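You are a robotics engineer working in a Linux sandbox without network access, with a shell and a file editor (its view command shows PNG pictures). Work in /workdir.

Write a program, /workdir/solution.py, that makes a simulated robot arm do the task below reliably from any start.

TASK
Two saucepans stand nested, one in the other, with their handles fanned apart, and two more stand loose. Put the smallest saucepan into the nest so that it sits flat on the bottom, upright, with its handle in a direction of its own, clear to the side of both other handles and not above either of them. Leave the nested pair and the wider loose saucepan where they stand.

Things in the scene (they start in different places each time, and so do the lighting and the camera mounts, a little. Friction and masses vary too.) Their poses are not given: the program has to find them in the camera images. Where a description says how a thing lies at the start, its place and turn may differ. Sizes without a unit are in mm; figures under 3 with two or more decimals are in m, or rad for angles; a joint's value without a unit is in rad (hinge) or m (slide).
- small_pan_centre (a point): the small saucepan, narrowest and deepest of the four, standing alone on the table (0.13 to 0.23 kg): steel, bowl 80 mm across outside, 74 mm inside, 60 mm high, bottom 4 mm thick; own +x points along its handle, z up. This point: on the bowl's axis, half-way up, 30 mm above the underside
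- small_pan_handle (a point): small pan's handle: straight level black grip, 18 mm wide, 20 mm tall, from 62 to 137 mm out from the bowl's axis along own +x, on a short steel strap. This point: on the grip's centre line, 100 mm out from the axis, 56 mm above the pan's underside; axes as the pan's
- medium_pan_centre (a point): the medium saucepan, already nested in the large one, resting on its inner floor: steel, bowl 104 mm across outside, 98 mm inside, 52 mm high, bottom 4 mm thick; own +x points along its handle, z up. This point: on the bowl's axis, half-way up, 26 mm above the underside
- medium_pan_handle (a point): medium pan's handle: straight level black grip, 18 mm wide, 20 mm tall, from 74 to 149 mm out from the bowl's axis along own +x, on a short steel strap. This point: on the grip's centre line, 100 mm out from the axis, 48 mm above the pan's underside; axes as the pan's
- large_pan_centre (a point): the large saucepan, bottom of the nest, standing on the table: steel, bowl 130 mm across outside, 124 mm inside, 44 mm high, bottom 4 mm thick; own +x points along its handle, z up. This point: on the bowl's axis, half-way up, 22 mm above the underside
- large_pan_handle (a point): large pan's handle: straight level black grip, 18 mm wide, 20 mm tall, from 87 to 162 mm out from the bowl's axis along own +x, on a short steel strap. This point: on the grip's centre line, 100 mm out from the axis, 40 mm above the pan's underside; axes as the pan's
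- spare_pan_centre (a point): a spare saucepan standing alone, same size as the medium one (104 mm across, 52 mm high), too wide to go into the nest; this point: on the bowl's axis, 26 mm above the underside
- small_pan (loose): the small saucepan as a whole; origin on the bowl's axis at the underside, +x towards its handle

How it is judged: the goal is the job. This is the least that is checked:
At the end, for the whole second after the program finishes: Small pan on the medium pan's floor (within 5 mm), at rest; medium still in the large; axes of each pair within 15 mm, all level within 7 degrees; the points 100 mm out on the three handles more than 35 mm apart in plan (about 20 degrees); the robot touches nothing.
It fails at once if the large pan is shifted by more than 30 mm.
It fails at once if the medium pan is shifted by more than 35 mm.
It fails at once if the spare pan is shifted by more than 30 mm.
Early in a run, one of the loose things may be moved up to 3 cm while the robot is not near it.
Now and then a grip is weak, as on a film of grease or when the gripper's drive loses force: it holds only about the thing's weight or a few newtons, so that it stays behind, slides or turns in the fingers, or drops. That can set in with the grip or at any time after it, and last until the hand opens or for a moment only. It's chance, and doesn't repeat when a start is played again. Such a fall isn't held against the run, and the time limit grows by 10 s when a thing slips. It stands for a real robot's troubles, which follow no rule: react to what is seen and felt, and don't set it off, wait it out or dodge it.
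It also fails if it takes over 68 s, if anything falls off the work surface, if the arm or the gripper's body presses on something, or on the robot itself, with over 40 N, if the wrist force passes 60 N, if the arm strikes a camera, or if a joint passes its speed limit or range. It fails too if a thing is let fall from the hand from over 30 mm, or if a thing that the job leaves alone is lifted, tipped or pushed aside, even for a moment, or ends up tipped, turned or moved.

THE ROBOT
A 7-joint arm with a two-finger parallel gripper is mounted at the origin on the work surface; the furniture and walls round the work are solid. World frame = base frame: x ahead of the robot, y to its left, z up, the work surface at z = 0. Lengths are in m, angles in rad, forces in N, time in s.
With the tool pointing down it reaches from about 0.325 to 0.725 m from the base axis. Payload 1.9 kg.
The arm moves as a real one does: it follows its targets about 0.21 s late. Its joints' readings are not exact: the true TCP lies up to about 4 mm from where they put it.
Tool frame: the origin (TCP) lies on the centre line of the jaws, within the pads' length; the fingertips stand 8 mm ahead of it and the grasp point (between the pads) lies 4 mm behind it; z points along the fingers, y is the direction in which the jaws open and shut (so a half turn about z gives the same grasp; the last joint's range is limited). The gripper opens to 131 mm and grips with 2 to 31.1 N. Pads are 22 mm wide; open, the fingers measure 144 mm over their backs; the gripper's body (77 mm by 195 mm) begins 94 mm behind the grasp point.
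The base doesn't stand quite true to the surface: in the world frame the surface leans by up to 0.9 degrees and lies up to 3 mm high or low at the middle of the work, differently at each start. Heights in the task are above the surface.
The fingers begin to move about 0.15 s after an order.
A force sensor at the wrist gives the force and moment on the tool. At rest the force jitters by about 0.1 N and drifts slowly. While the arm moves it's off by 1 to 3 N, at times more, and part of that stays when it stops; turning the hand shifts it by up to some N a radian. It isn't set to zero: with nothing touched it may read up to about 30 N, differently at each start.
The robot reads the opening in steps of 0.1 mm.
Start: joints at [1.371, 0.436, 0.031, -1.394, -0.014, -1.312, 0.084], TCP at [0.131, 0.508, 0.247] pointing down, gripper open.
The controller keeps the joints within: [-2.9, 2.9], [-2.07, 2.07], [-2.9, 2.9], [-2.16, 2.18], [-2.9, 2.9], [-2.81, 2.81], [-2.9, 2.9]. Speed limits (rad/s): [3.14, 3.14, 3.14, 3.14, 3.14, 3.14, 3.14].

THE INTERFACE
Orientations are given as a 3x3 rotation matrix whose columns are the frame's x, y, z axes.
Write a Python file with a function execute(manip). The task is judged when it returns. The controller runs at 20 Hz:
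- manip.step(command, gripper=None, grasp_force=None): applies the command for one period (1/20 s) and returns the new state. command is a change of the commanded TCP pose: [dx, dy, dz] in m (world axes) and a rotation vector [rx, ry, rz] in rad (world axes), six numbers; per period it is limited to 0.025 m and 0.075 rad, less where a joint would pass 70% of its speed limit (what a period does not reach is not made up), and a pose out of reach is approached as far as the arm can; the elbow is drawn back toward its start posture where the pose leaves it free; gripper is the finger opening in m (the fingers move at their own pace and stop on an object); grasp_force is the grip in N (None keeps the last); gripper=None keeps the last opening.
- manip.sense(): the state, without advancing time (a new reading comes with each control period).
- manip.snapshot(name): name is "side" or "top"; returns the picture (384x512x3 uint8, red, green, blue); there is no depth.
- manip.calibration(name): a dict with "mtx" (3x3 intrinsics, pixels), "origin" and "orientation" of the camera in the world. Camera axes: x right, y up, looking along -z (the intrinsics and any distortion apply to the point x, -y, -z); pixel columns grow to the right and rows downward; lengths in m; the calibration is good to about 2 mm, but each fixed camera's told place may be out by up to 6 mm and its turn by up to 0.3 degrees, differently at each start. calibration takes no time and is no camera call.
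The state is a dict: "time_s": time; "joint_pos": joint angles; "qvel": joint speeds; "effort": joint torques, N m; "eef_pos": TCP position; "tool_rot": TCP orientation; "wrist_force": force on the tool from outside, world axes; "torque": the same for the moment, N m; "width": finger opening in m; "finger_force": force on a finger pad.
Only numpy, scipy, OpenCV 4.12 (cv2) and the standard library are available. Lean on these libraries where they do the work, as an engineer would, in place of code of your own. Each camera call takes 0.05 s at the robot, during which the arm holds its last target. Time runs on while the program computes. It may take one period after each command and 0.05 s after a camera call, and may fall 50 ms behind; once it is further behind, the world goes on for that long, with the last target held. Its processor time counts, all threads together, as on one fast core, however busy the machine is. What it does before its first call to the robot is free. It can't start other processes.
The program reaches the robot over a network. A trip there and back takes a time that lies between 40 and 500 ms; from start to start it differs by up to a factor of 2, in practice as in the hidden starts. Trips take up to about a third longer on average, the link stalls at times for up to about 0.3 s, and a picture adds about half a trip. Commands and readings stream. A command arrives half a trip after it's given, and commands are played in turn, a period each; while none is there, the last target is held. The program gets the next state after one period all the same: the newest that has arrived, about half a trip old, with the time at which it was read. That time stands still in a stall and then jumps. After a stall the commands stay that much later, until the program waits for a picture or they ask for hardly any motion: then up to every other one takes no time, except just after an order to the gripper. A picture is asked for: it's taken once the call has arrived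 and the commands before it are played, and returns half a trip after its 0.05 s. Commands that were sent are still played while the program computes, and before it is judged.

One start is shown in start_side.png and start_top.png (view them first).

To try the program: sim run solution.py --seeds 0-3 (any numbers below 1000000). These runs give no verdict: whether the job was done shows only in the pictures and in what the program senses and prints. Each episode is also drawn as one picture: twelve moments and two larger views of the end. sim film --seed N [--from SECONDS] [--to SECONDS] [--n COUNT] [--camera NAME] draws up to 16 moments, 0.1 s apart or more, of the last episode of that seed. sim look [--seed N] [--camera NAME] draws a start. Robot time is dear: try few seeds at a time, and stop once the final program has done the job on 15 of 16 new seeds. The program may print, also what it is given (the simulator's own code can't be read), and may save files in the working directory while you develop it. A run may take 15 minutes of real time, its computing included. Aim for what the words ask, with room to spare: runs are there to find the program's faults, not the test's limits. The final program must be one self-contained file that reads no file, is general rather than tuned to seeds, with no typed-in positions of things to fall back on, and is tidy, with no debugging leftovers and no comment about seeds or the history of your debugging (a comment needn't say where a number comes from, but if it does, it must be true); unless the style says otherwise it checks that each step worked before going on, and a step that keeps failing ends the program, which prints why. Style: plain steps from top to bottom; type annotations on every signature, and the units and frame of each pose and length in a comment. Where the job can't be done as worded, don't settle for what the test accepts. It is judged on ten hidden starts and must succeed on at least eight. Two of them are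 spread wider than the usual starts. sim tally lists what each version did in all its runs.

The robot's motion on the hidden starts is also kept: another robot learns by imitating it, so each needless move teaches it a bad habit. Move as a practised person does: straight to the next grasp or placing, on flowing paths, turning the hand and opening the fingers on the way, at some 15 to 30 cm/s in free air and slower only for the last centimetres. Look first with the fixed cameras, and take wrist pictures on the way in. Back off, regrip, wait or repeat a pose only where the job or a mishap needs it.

View /workdir/start_side.png

View /workdir/start_top.png

```bash
cd /workdir; ls -la; sim --help; sim run --help; sim look --help; sim film --help; nproc; python3 -V
```

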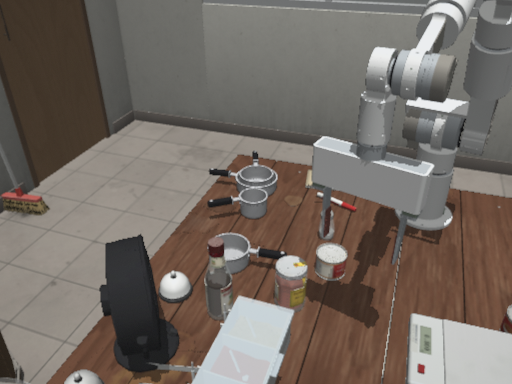

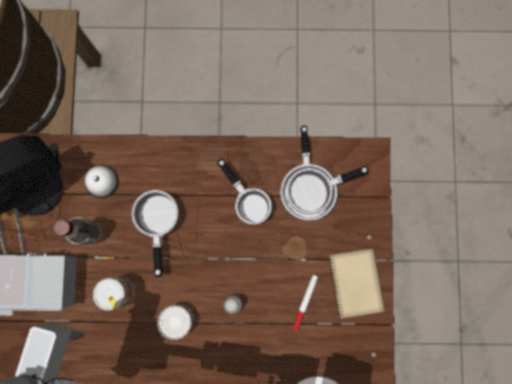

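```text
total 528
drwxr-xr-x  3 agent agent   4096 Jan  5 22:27 .
drwxr-xr-x 23 root  root    4096 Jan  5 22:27 ..
drwxr-xr-x  2 agent agent   4096 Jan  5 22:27 pics
-rw-r--r--  1 agent agent 233871 Jan  1  1970 start_side.png
-rw-r--r--  1 agent agent 290069 Jan  1  1970 start_top.png
usage: sim [-h] {run,look,film,tally} ...

positional arguments:
  {run,look,film,tally}

options:
  -h, --help            show this help message and exit
usage: sim run [-h] [--seeds SEEDS] [--film] program

positional arguments:
  program

options:
  -h, --help     show this help message and exit
  --seeds SEEDS
  --film
usage: sim look [-h] [--seed SEED] [--camera CAMERA]

options:
  -h, --help       show this help message and exit
  --seed SEED
  --camera CAMERA
usage: sim film [-h] [--seed SEED] [--from START] [--to STOP] [--n N]
                [--camera CAMERA]

options:
  -h, --help       show this help message and exit
  --seed SEED
  --from START
  --to STOP
  --n N
  --camera CAMERA
4
Python 3.13.15
```

```bash
cd /workdir; for s in 0 1 2 3; do sim look --seed $s; done; ls -la pics; sim tally
```

```text
picture: /workdir/pics/look_1.png
picture: /workdir/pics/look_2.png
picture: /workdir/pics/look_3.png
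picture: /workdir/pics/look_4.png
total 912
drwxr-xr-x 2 agent agent   4096 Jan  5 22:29 .
drwxr-xr-x 3 agent agent   4096 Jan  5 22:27 ..
-rw-r--r-- 1 agent agent 227092 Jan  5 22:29 look_1.png
-rw-r--r-- 1 agent agent 229304 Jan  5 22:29 look_2.png
-rw-r--r-- 1 agent agent 233054 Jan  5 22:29 look_3.png
-rw-r--r-- 1 agent agent 232800 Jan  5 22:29 look_4.png
no runs yet
```

```bash
cd /workdir; for s in 0 1 2 3 4 5 6 7 8 9 10 11; do sim look --seed $s --camera top; done; python3 -c "
import cv2,numpy as np
a=[cv2.imread(f'pics/look_{i}.png') for i in range(1,17)]
print([x.shape for x in a])
cv2.imwrite('m1.png',np.vstack([np.hstack(a[0:2]),np.hstack(a[2:4])]))
cv2.imwrite('m2.png',np.vstack([np.hstack(a[4+3*i:7+3*i]) for i in range(4)]))
"
```

View /workdir/m1.png

View /workdir/m2.png

```text
picture: /workdir/pics/look_5.png
picture: /workdir/pics/look_6.png
picture: /workdir/pics/look_7.png
picture: /workdir/pics/look_8.png
picture: /workdir/pics/look_9.png
picture: /workdir/pics/look_10.png
picture: /workdir/pics/look_11.png
picture: /workdir/pics/look_12.png
picture: /workdir/pics/look_13.png
picture: /workdir/pics/look_14.png
picture: /workdir/pics/look_15.png
picture: /workdir/pics/look_16.png
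[(384, 512, 3), (384, 512, 3), (384, 512, 3), (384, 512, 3), (384, 512, 3), (384, 512, 3), (384, 512, 3), (384, 512, 3), (384, 512, 3), (384, 512, 3), (384, 512, 3), (384, 512, 3), (384, 512, 3), (384, 512, 3), (384, 512, 3), (384, 512, 3)]
```

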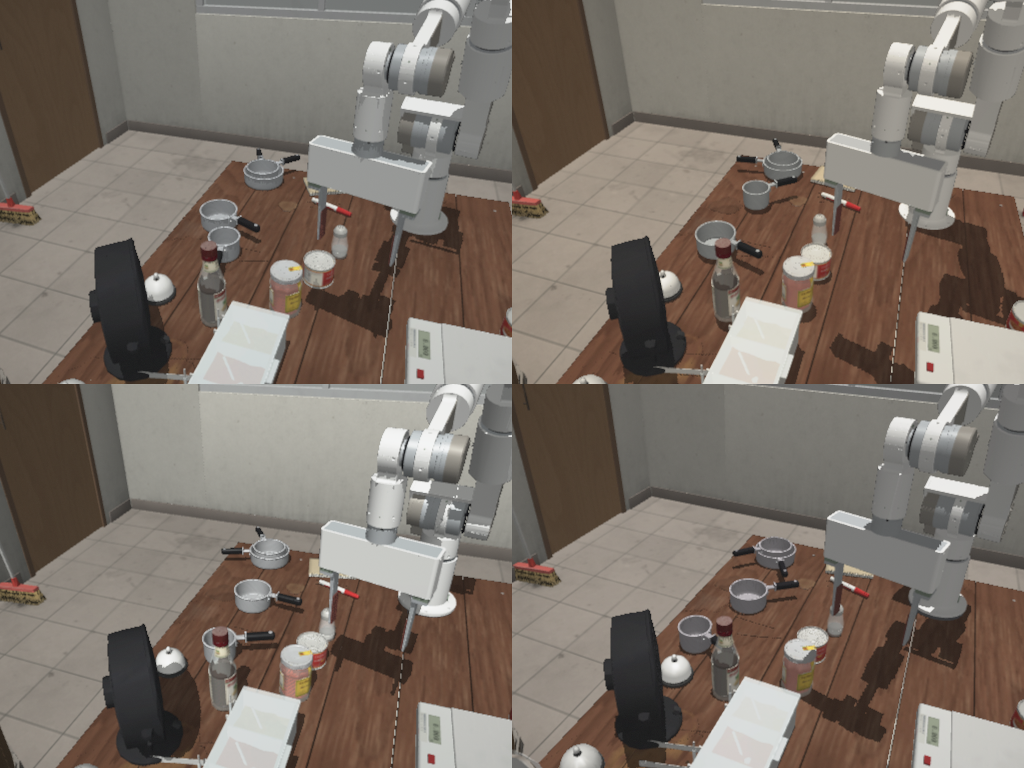

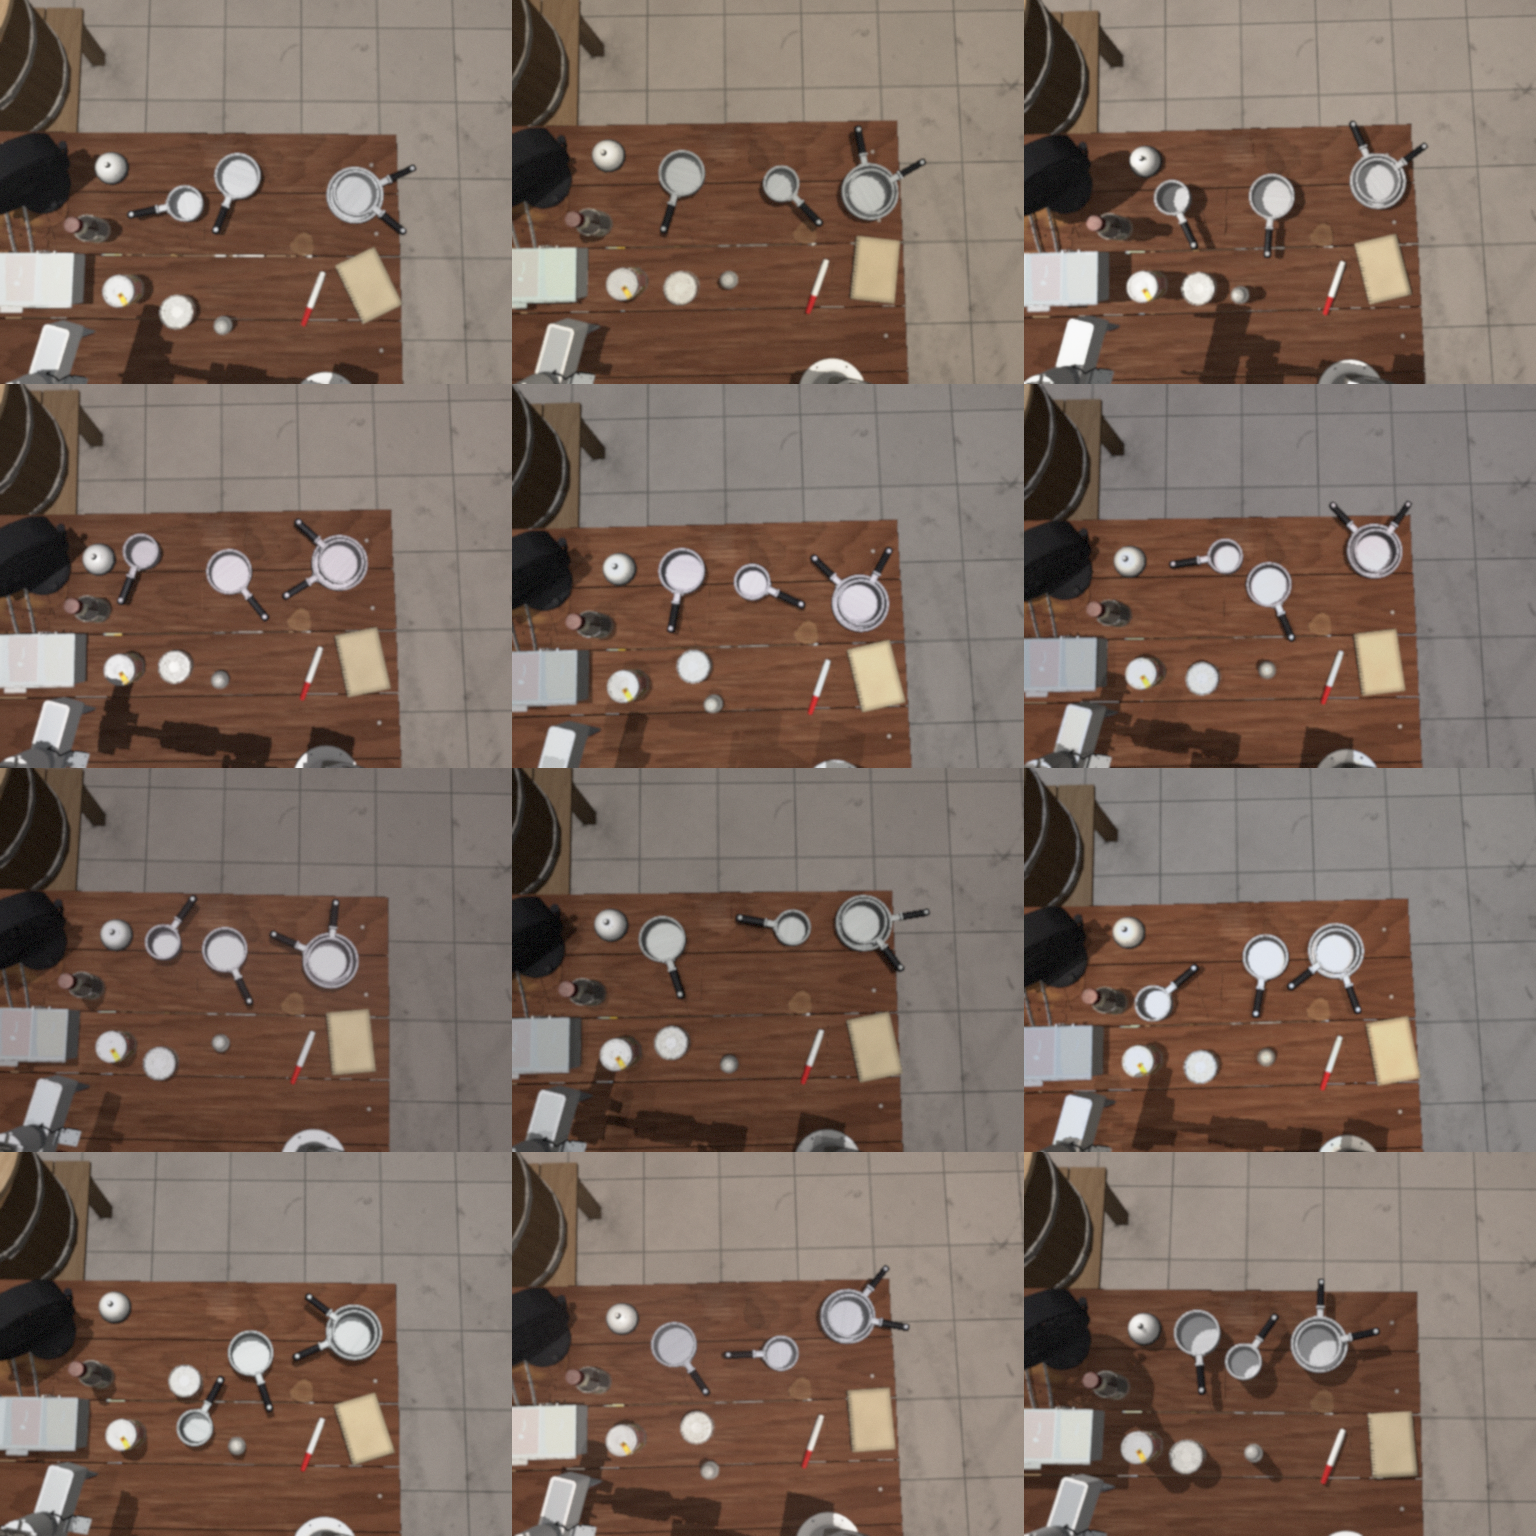

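```bash
cd /workdir; mkdir -p data; cat > probe.py <<'E'
import numpy as np, pickle, time, os
def execute(manip):
    s=manip.sense()
    d={'state':s}
    for n in ('top','side'):
        d[n]=manip.snapshot(n); d['cal_'+n]=manip.calibration(n)
        print(n,manip.sense()['time_s'],d['cal_'+n])
    d['top2']=manip.snapshot('top')
    print(s)
    pickle.dump(d,open('data/p_%d.pkl'%int(abs(d['cal_top']['origin'][0])*1e7),'wb'))
E
sim run probe.py --seeds 0-3; ls data pics
```

```text
seed 0: ran (2.63 s)
  peaks (forces smoothed over 0.04 s; joint_speed as a share of its limit): {'wrist_N': 0.05, 'joint_speed': 0.0}
  printed:
    top 0.2667 {'mtx': array([[560.27318124,   0.        , 260.17602427],
           [  0.        , 560.27318124, 191.85881311],
           [  0.        ,   0.        ,   1.        ]]), 'origin': array([0.33449406, 0.147704  , 1.37119548]), 'orientation': array([[ 0.00264377,  0.99181798, -0.12763271],
           [-0.99997639,  0.0018126 , -0.00662787],
           [-0.00634229,  0.12764722,  0.99179936]])}
    side 0.75 {'mtx': array([[454.31485998,   0.        , 246.83292401],
           [  0.        , 454.31485998, 191.0652328 ],
           [  0.        ,   0.        ,   1.        ]]), 'origin': array([0.08663603, 1.19314593, 0.76047314]), 'orientation': array([[-0.94035109,  0.16546008, -0.2972588 ],
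           [-0.33988339, -0.49492699,  0.79970404],
           [-0.01480231,  0.85303589,  0.52164227]])}
    {'time_s': 0.0, 'joint_pos': array([ 1.37072512,  0.43571793,  0.03283835, -1.39378231, -0.01178755,
           -1.31243418,  0.08370645]), 'qvel': array([-0.00478184, -0.00161861, -0.0037014 ,  0.00093269,  0.00090186,
            0.00523188,  0.00102733]), 'effort': array([-9.35505164e-02, -2.62106320e+01, -1.69933923e+00,  9.71779215e+00,
           -6.62966697e-01,  1.38738515e-02,  4.66707558e-03]), 'eef_pos': array([0.12953707, 0.50875327, 0.2463146 ]), 'tool_rot': array([[ 2.48364863e-01,  9.68663467e-01, -2.44589449e-03],
           [ 9.68666503e-01, -2.48364883e-01,  3.00571278e-04],
           [-3.16321882e-04, -2.44390741e-03, -9.99996964e-01]]), 'wrist_force': array([ 3.09127961,  5.87489403, -9.83620219]), 'torque': array([ 0.14819684, -0.19002045, -0.06999939]), 'finger_force': 0.0, 'width': 0.131222}
seed 1: ran (2.53 s)
  peaks (forces smoothed over 0.04 s; joint_speed as a share of its limit): {'wrist_N': 0.06, 'joint_speed': 0.0}
  printed:
    top 0.2833 {'mtx': array([[560.27318124,   0.        , 260.17602427],
           [  0.        , 560.27318124, 191.85881311],
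           [  0.        ,   0.        ,   1.        ]]), 'origin': array([0.35086462, 0.14958195, 1.36561181]), 'orientation': array([[-0.01915313,  0.99565951, -0.09107857],
           [-0.99980017, -0.01855157,  0.007447  ],
           [ 0.00572503,  0.091203  ,  0.99581586]])}
    side 0.6167 {'mtx': array([[454.31485998,   0.        , 246.83292401],
           [  0.        , 454.31485998, 191.0652328 ],
           [  0.        ,   0.        ,   1.        ]]), 'origin': array([0.11364068, 1.20508598, 0.77583187]), 'orientation': array([[-0.9462116 ,  0.17712557, -0.27075846],
           [-0.3234981 , -0.50315416,  0.80136438],
           [ 0.00570887,  0.84585012,  0.53339009]])}
    {'time_s': 0.0, 'joint_pos': array([ 1.370907  ,  0.43572237,  0.03288006, -1.39378708, -0.01176263,
           -1.3124806 ,  0.08369851]), 'qvel': array([-0.00450129, -0.00015866,  0.00319224,  0.00386862,  0.0013635 ,
            0.0027037 ,  0.00204639]), 'effort': array([-3.20969907e-01, -2.58800561e+01, -1.74965659e+00,  9.76985535e+00,
           -6.62961217e-01,  3.76705920e-02,  4.29912361e-03]), 'eef_pos': array([0.12941446, 0.50876869, 0.24630763]), 'tool_rot': array([[ 2.48150338e-01,  9.68718317e-01, -2.49637674e-03],
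           [ 9.68721461e-01, -2.48150492e-01,  2.52721952e-04],
           [-3.74660732e-04, -2.48100676e-03, -9.99996852e-01]]), 'wrist_force': array([ 0.85648418, -5.64815386, -2.53767789]), 'torque': array([-0.05946015,  0.00460548, -0.05736061]), 'finger_force': 0.0, 'width': 0.131222}
seed 2: ran (2.48 s)
  peaks (forces smoothed over 0.04 s; joint_speed as a share of its limit): {'wrist_N': 0.04, 'joint_speed': 0.0}
  printed:
    top 0.3 {'mtx': array([[560.27318124,   0.        , 260.17602427],
           [  0.        , 560.27318124, 191.85881311],
           [  0.        ,   0.        ,   1.        ]]), 'origin': array([0.31651175, 0.12644724, 1.39163305]), 'orientation': array([[-0.02922132,  0.99148886, -0.1268698 ],
           [-0.9994296 , -0.03113043, -0.01309079],
           [-0.01692888,  0.1264149 ,  0.99183299]])}
    side 0.675 {'mtx': array([[454.31485998,   0.        , 246.83292401],
           [  0.        , 454.31485998, 191.0652328 ],
           [  0.        ,   0.        ,   1.        ]]), 'origin': array([0.10706563, 1.19136555, 0.77652813]), 'orientation': array([[-0.93894187,  0.16125826, -0.30394727],
           [-0.34290763, -0.51129175,  0.78803243],
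           [-0.02832899,  0.84414248,  0.53536991]])}
    {'time_s': 0.0, 'joint_pos': array([ 1.3706938 ,  0.43572279,  0.0328082 , -1.39378275, -0.01179893,
           -1.31240396,  0.08370051]), 'qvel': array([ 0.00167747,  0.0011514 ,  0.0015015 , -0.00204756,  0.00131981,
            0.00083758,  0.00045616]), 'effort': array([ 6.07468973e-02, -2.62836696e+01, -1.67709312e+00,  9.70695482e+00,
           -6.60042910e-01,  9.19404125e-03, -5.66440491e-04]), 'eef_pos': array([0.12957212, 0.50875238, 0.24631379]), 'tool_rot': array([[ 2.48413183e-01,  9.68651145e-01, -2.41855858e-03],
           [ 9.68654121e-01, -2.48413145e-01,  3.20963112e-04],
           [-2.89900456e-04, -2.42247821e-03, -9.99997024e-01]]), 'wrist_force': array([-0.23172193, -2.11328916, -8.4537895 ]), 'torque': array([ 0.06374662,  0.12703065, -0.03566602]), 'finger_force': 0.0, 'width': 0.131222}
seed 3: ran (2.46 s)
  peaks (forces smoothed over 0.04 s; joint_speed as a share of its limit): {'wrist_N': 0.02, 'joint_speed': 0.0}
  printed:
    top 0.275 {'mtx': array([[560.27318124,   0.        , 260.17602427],
           [  0.        , 560.27318124, 191.85881311],
           [  0.        ,   0.        ,   1.        ]]), 'origin': array([0.31480907, 0.1345279 , 1.38281626]), 'orientation': array([[-0.0123544 ,  0.99199332, -0.12568465],
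           [-0.99988762, -0.01332352, -0.00687298],
           [-0.00849251,  0.12558561,  0.99204644]])}
    side 0.6167 {'mtx': array([[454.31485998,   0.        , 246.83292401],
           [  0.        , 454.31485998, 191.0652328 ],
           [  0.        ,   0.        ,   1.        ]]), 'origin': array([0.07471597, 1.19365185, 0.75993056]), 'orientation': array([[-0.92573209,  0.20761002, -0.31609836],
           [-0.37806691, -0.48761136,  0.78695653],
           [ 0.00924691,  0.84801724,  0.52988796]])}
    {'time_s': 0.0, 'joint_pos': array([ 1.37051211,  0.4357217 ,  0.03262769, -1.39378312, -0.01182698,
           -1.31243339,  0.08370015]), 'qvel': array([ 7.60133357e-05,  1.88312975e-03, -6.86049480e-04, -1.69317280e-03,
            9.49841896e-05, -2.60949726e-03,  1.03187445e-05]), 'effort': array([ 3.07521268e-01, -2.61809004e+01, -1.47805803e+00,  9.71583485e+00,
           -6.50692910e-01,  2.00448937e-02,  5.80696312e-03]), 'eef_pos': array([0.129755  , 0.50868287, 0.24632378]), 'tool_rot': array([[ 2.48740344e-01,  9.68567422e-01, -2.32180277e-03],
           [ 9.68570154e-01, -2.48740389e-01,  2.73794159e-04],
           [-3.12338022e-04, -2.31693252e-03, -9.99997267e-01]]), 'wrist_force': array([2.78740756, 0.02567949, 0.33235788]), 'torque': array([-0.00101133, -0.04214837, -0.02847558]), 'finger_force': 0.0, 'width': 0.131222}
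4 run
data:
p_3148090.pkl
p_3165117.pkl
p_3344940.pkl
p_3508646.pkl

pics:
look_1.png
look_10.png
look_11.png
look_12.png
look_13.png
look_14.png
look_15.png
look_16.png
look_2.png
look_3.png
look_4.png
look_5.png
look_6.png
look_7.png
look_8.png
look_9.png
```

```bash
cd /workdir; python3 -c "
import cv2,numpy as np,pickle
d=pickle.load(open('data/p_3344940.pkl','rb'))
e=pickle.load(open('data/p_3165117.pkl','rb'))
print((d['top'].astype(float)-d['top2']).std(), (d['top'][...,::-1].astype(float)-cv2.imread('pics/look_5.png')).std())
f=lambda x,k:cv2.resize(x[...,::-1],None,fx=k,fy=k,interpolation=cv2.INTER_CUBIC)
cv2.imwrite('m1.png',np.vstack([f(d['top'][130:260,110:430],5),f(e['top'][115:265,110:430],5)]))
cv2.imwrite('m2.png',np.hstack([f(d['side'][135:335,180:320],6),f(e['side'][135:335,180:320],6)]))
"
```

View /workdir/m1.png

View /workdir/m2.png

```text
2.5779469874074312 2.583749330964115
```

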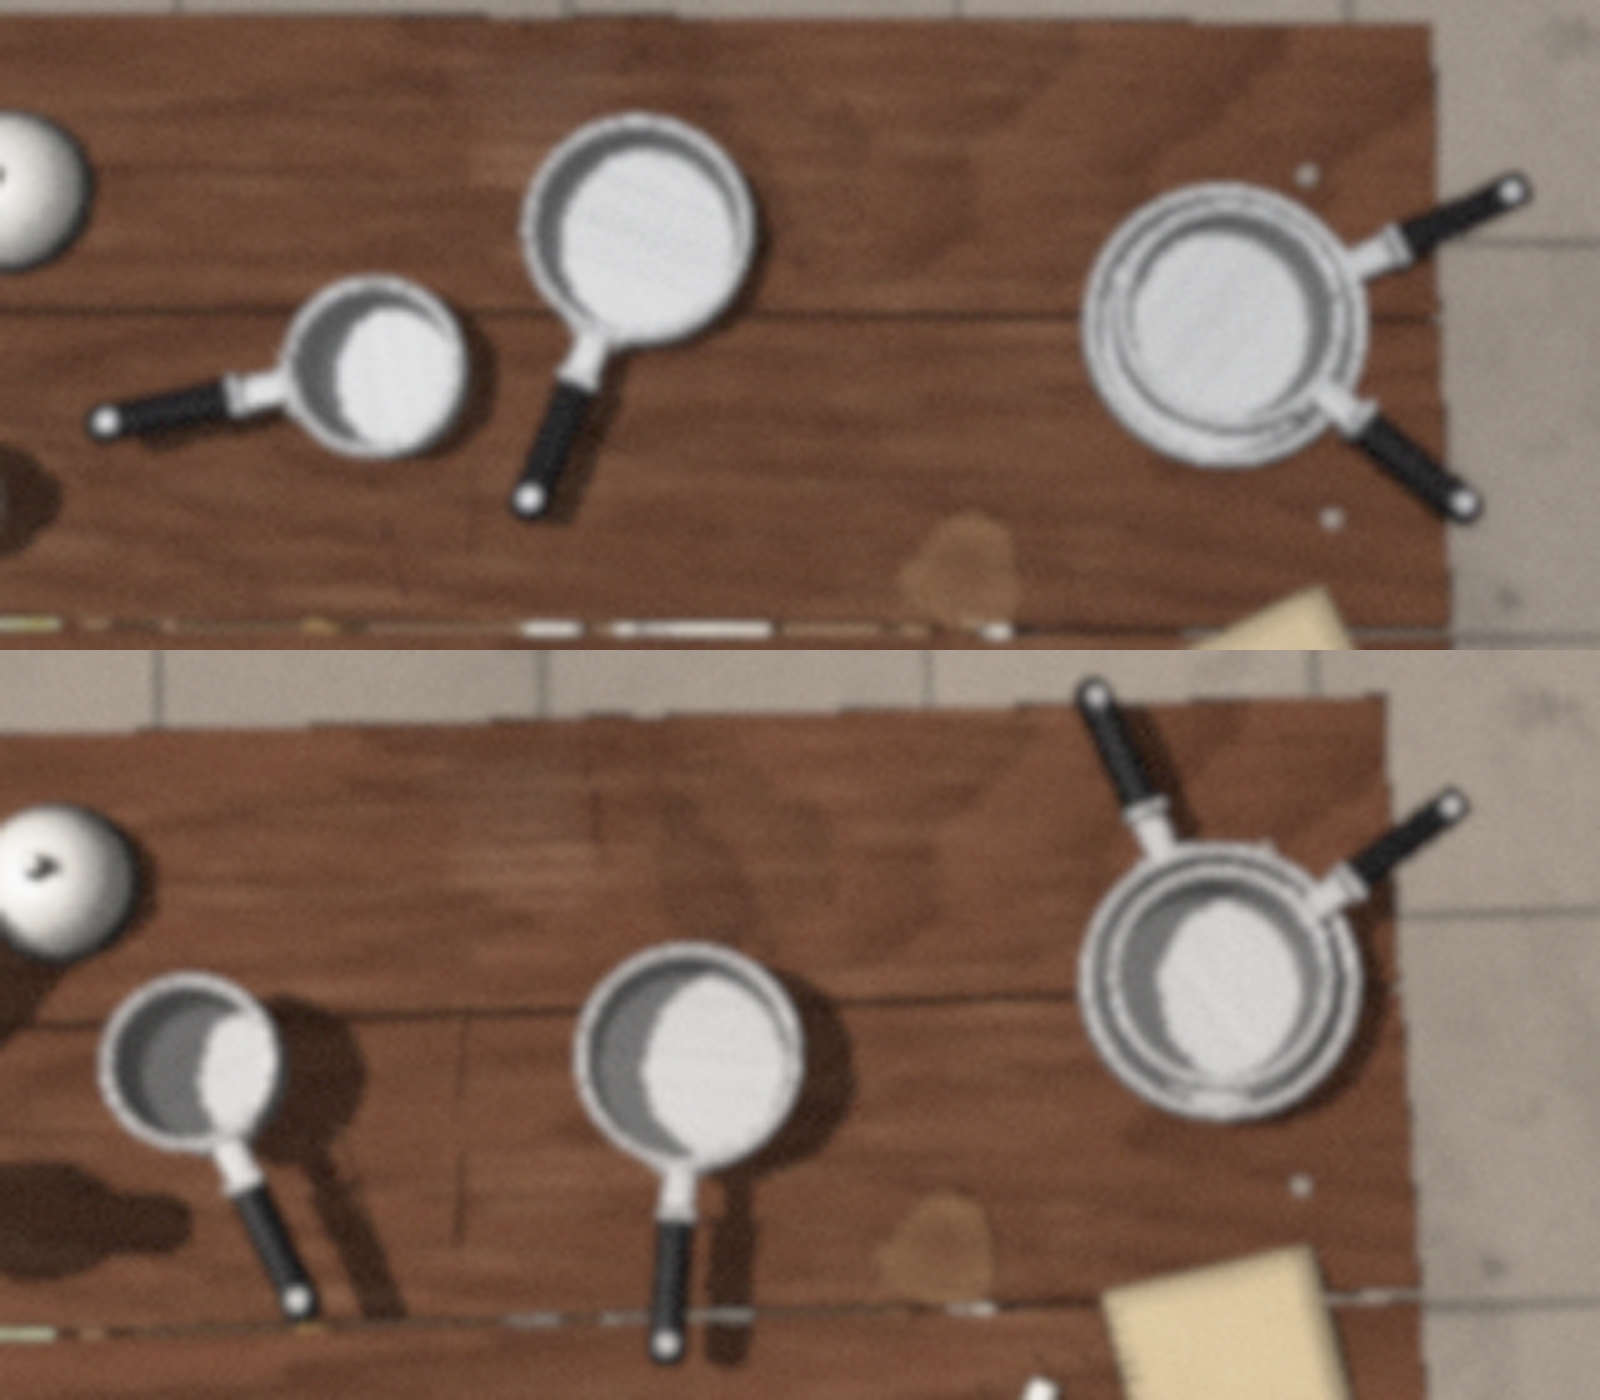

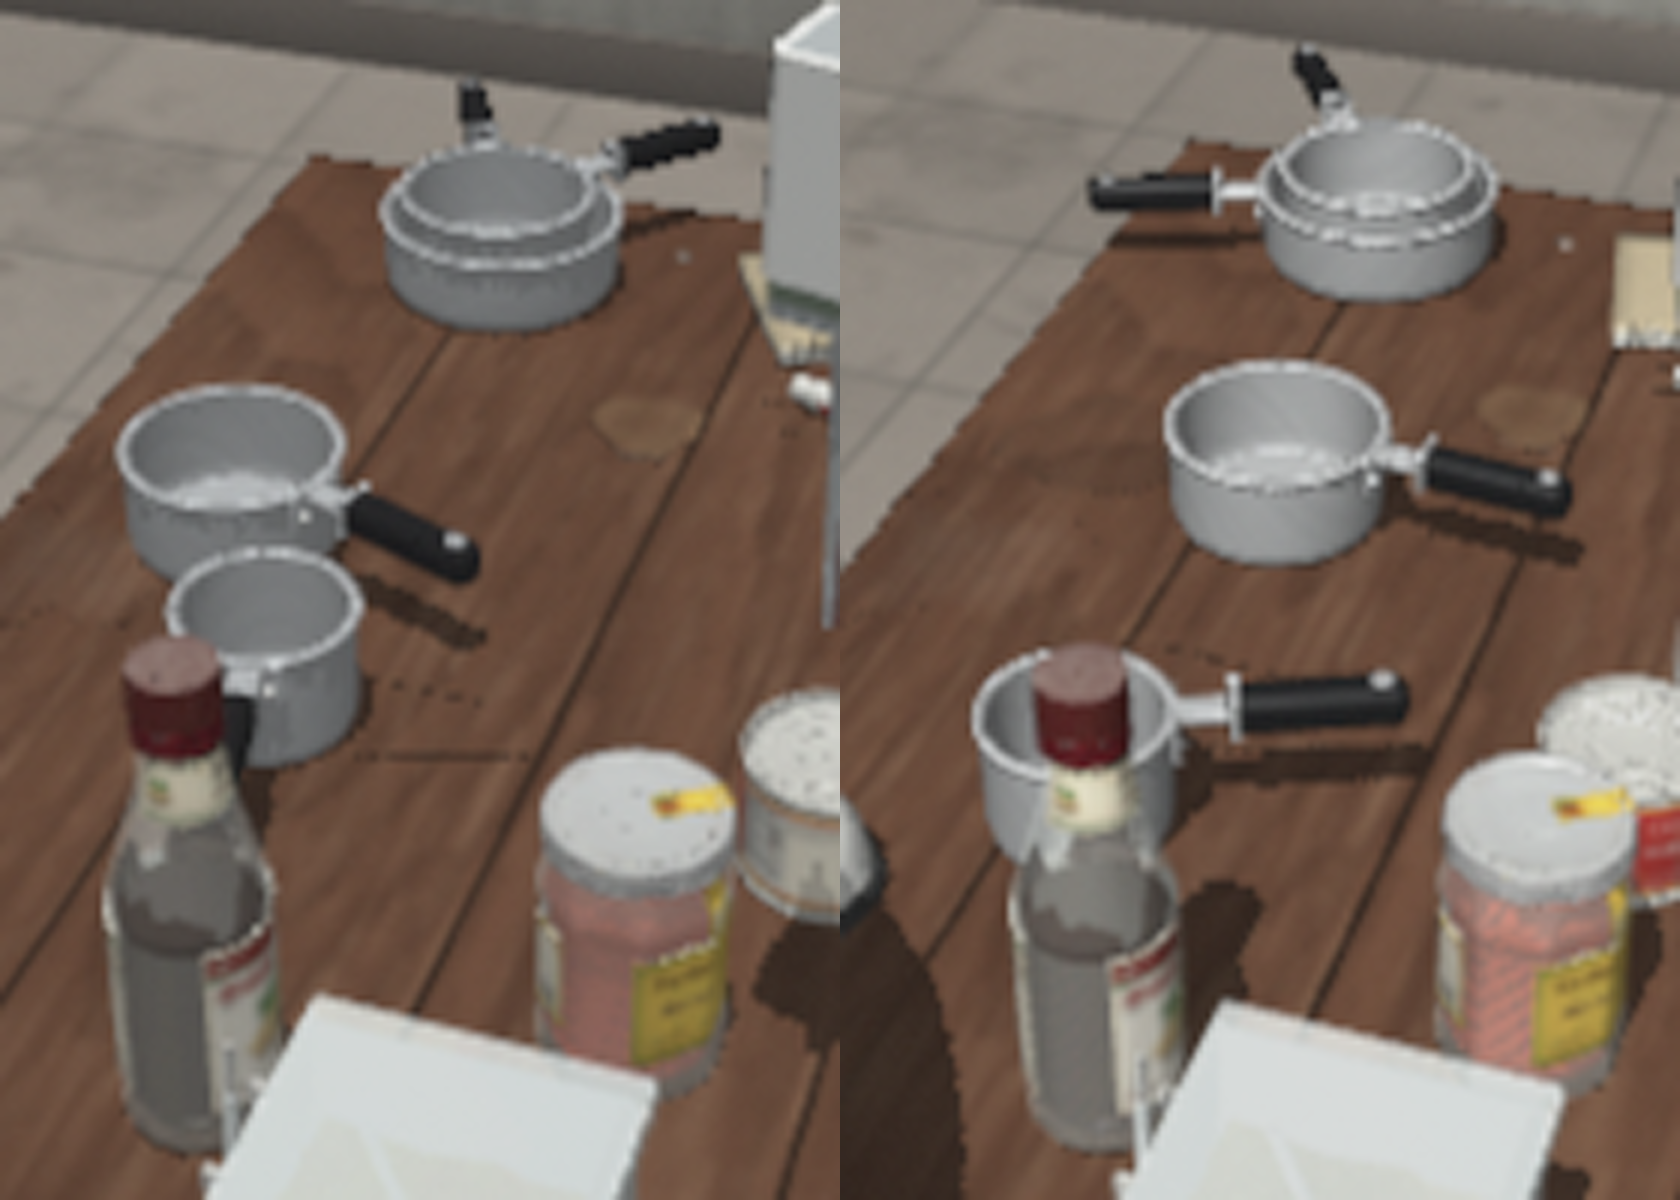

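```bash
cd /workdir; mkdir -p looks; time (for s in $(seq 0 79); do p=$(sim look --seed $s --camera top | awk '{print $2}'); mv $p looks/top_$s.png; done); python3 -c "
import cv2,numpy as np
a=[cv2.putText(cv2.imread(f'looks/top_{i}.png')[100:350,40:440].copy(),str(i),(5,20),0,.6,(0,255,0),2) for i in range(12,68)]
for k in range(2):
  cv2.imwrite(f'm{k+1}.png',np.vstack([np.hstack(a[28*k+4*i:28*k+4+4*i]) for i in range(7)]))
"
```

View /workdir/m1.png

View /workdir/m2.png

```text

real	2m33.194s
user	0m2.468s
sys	0m0.614s
```

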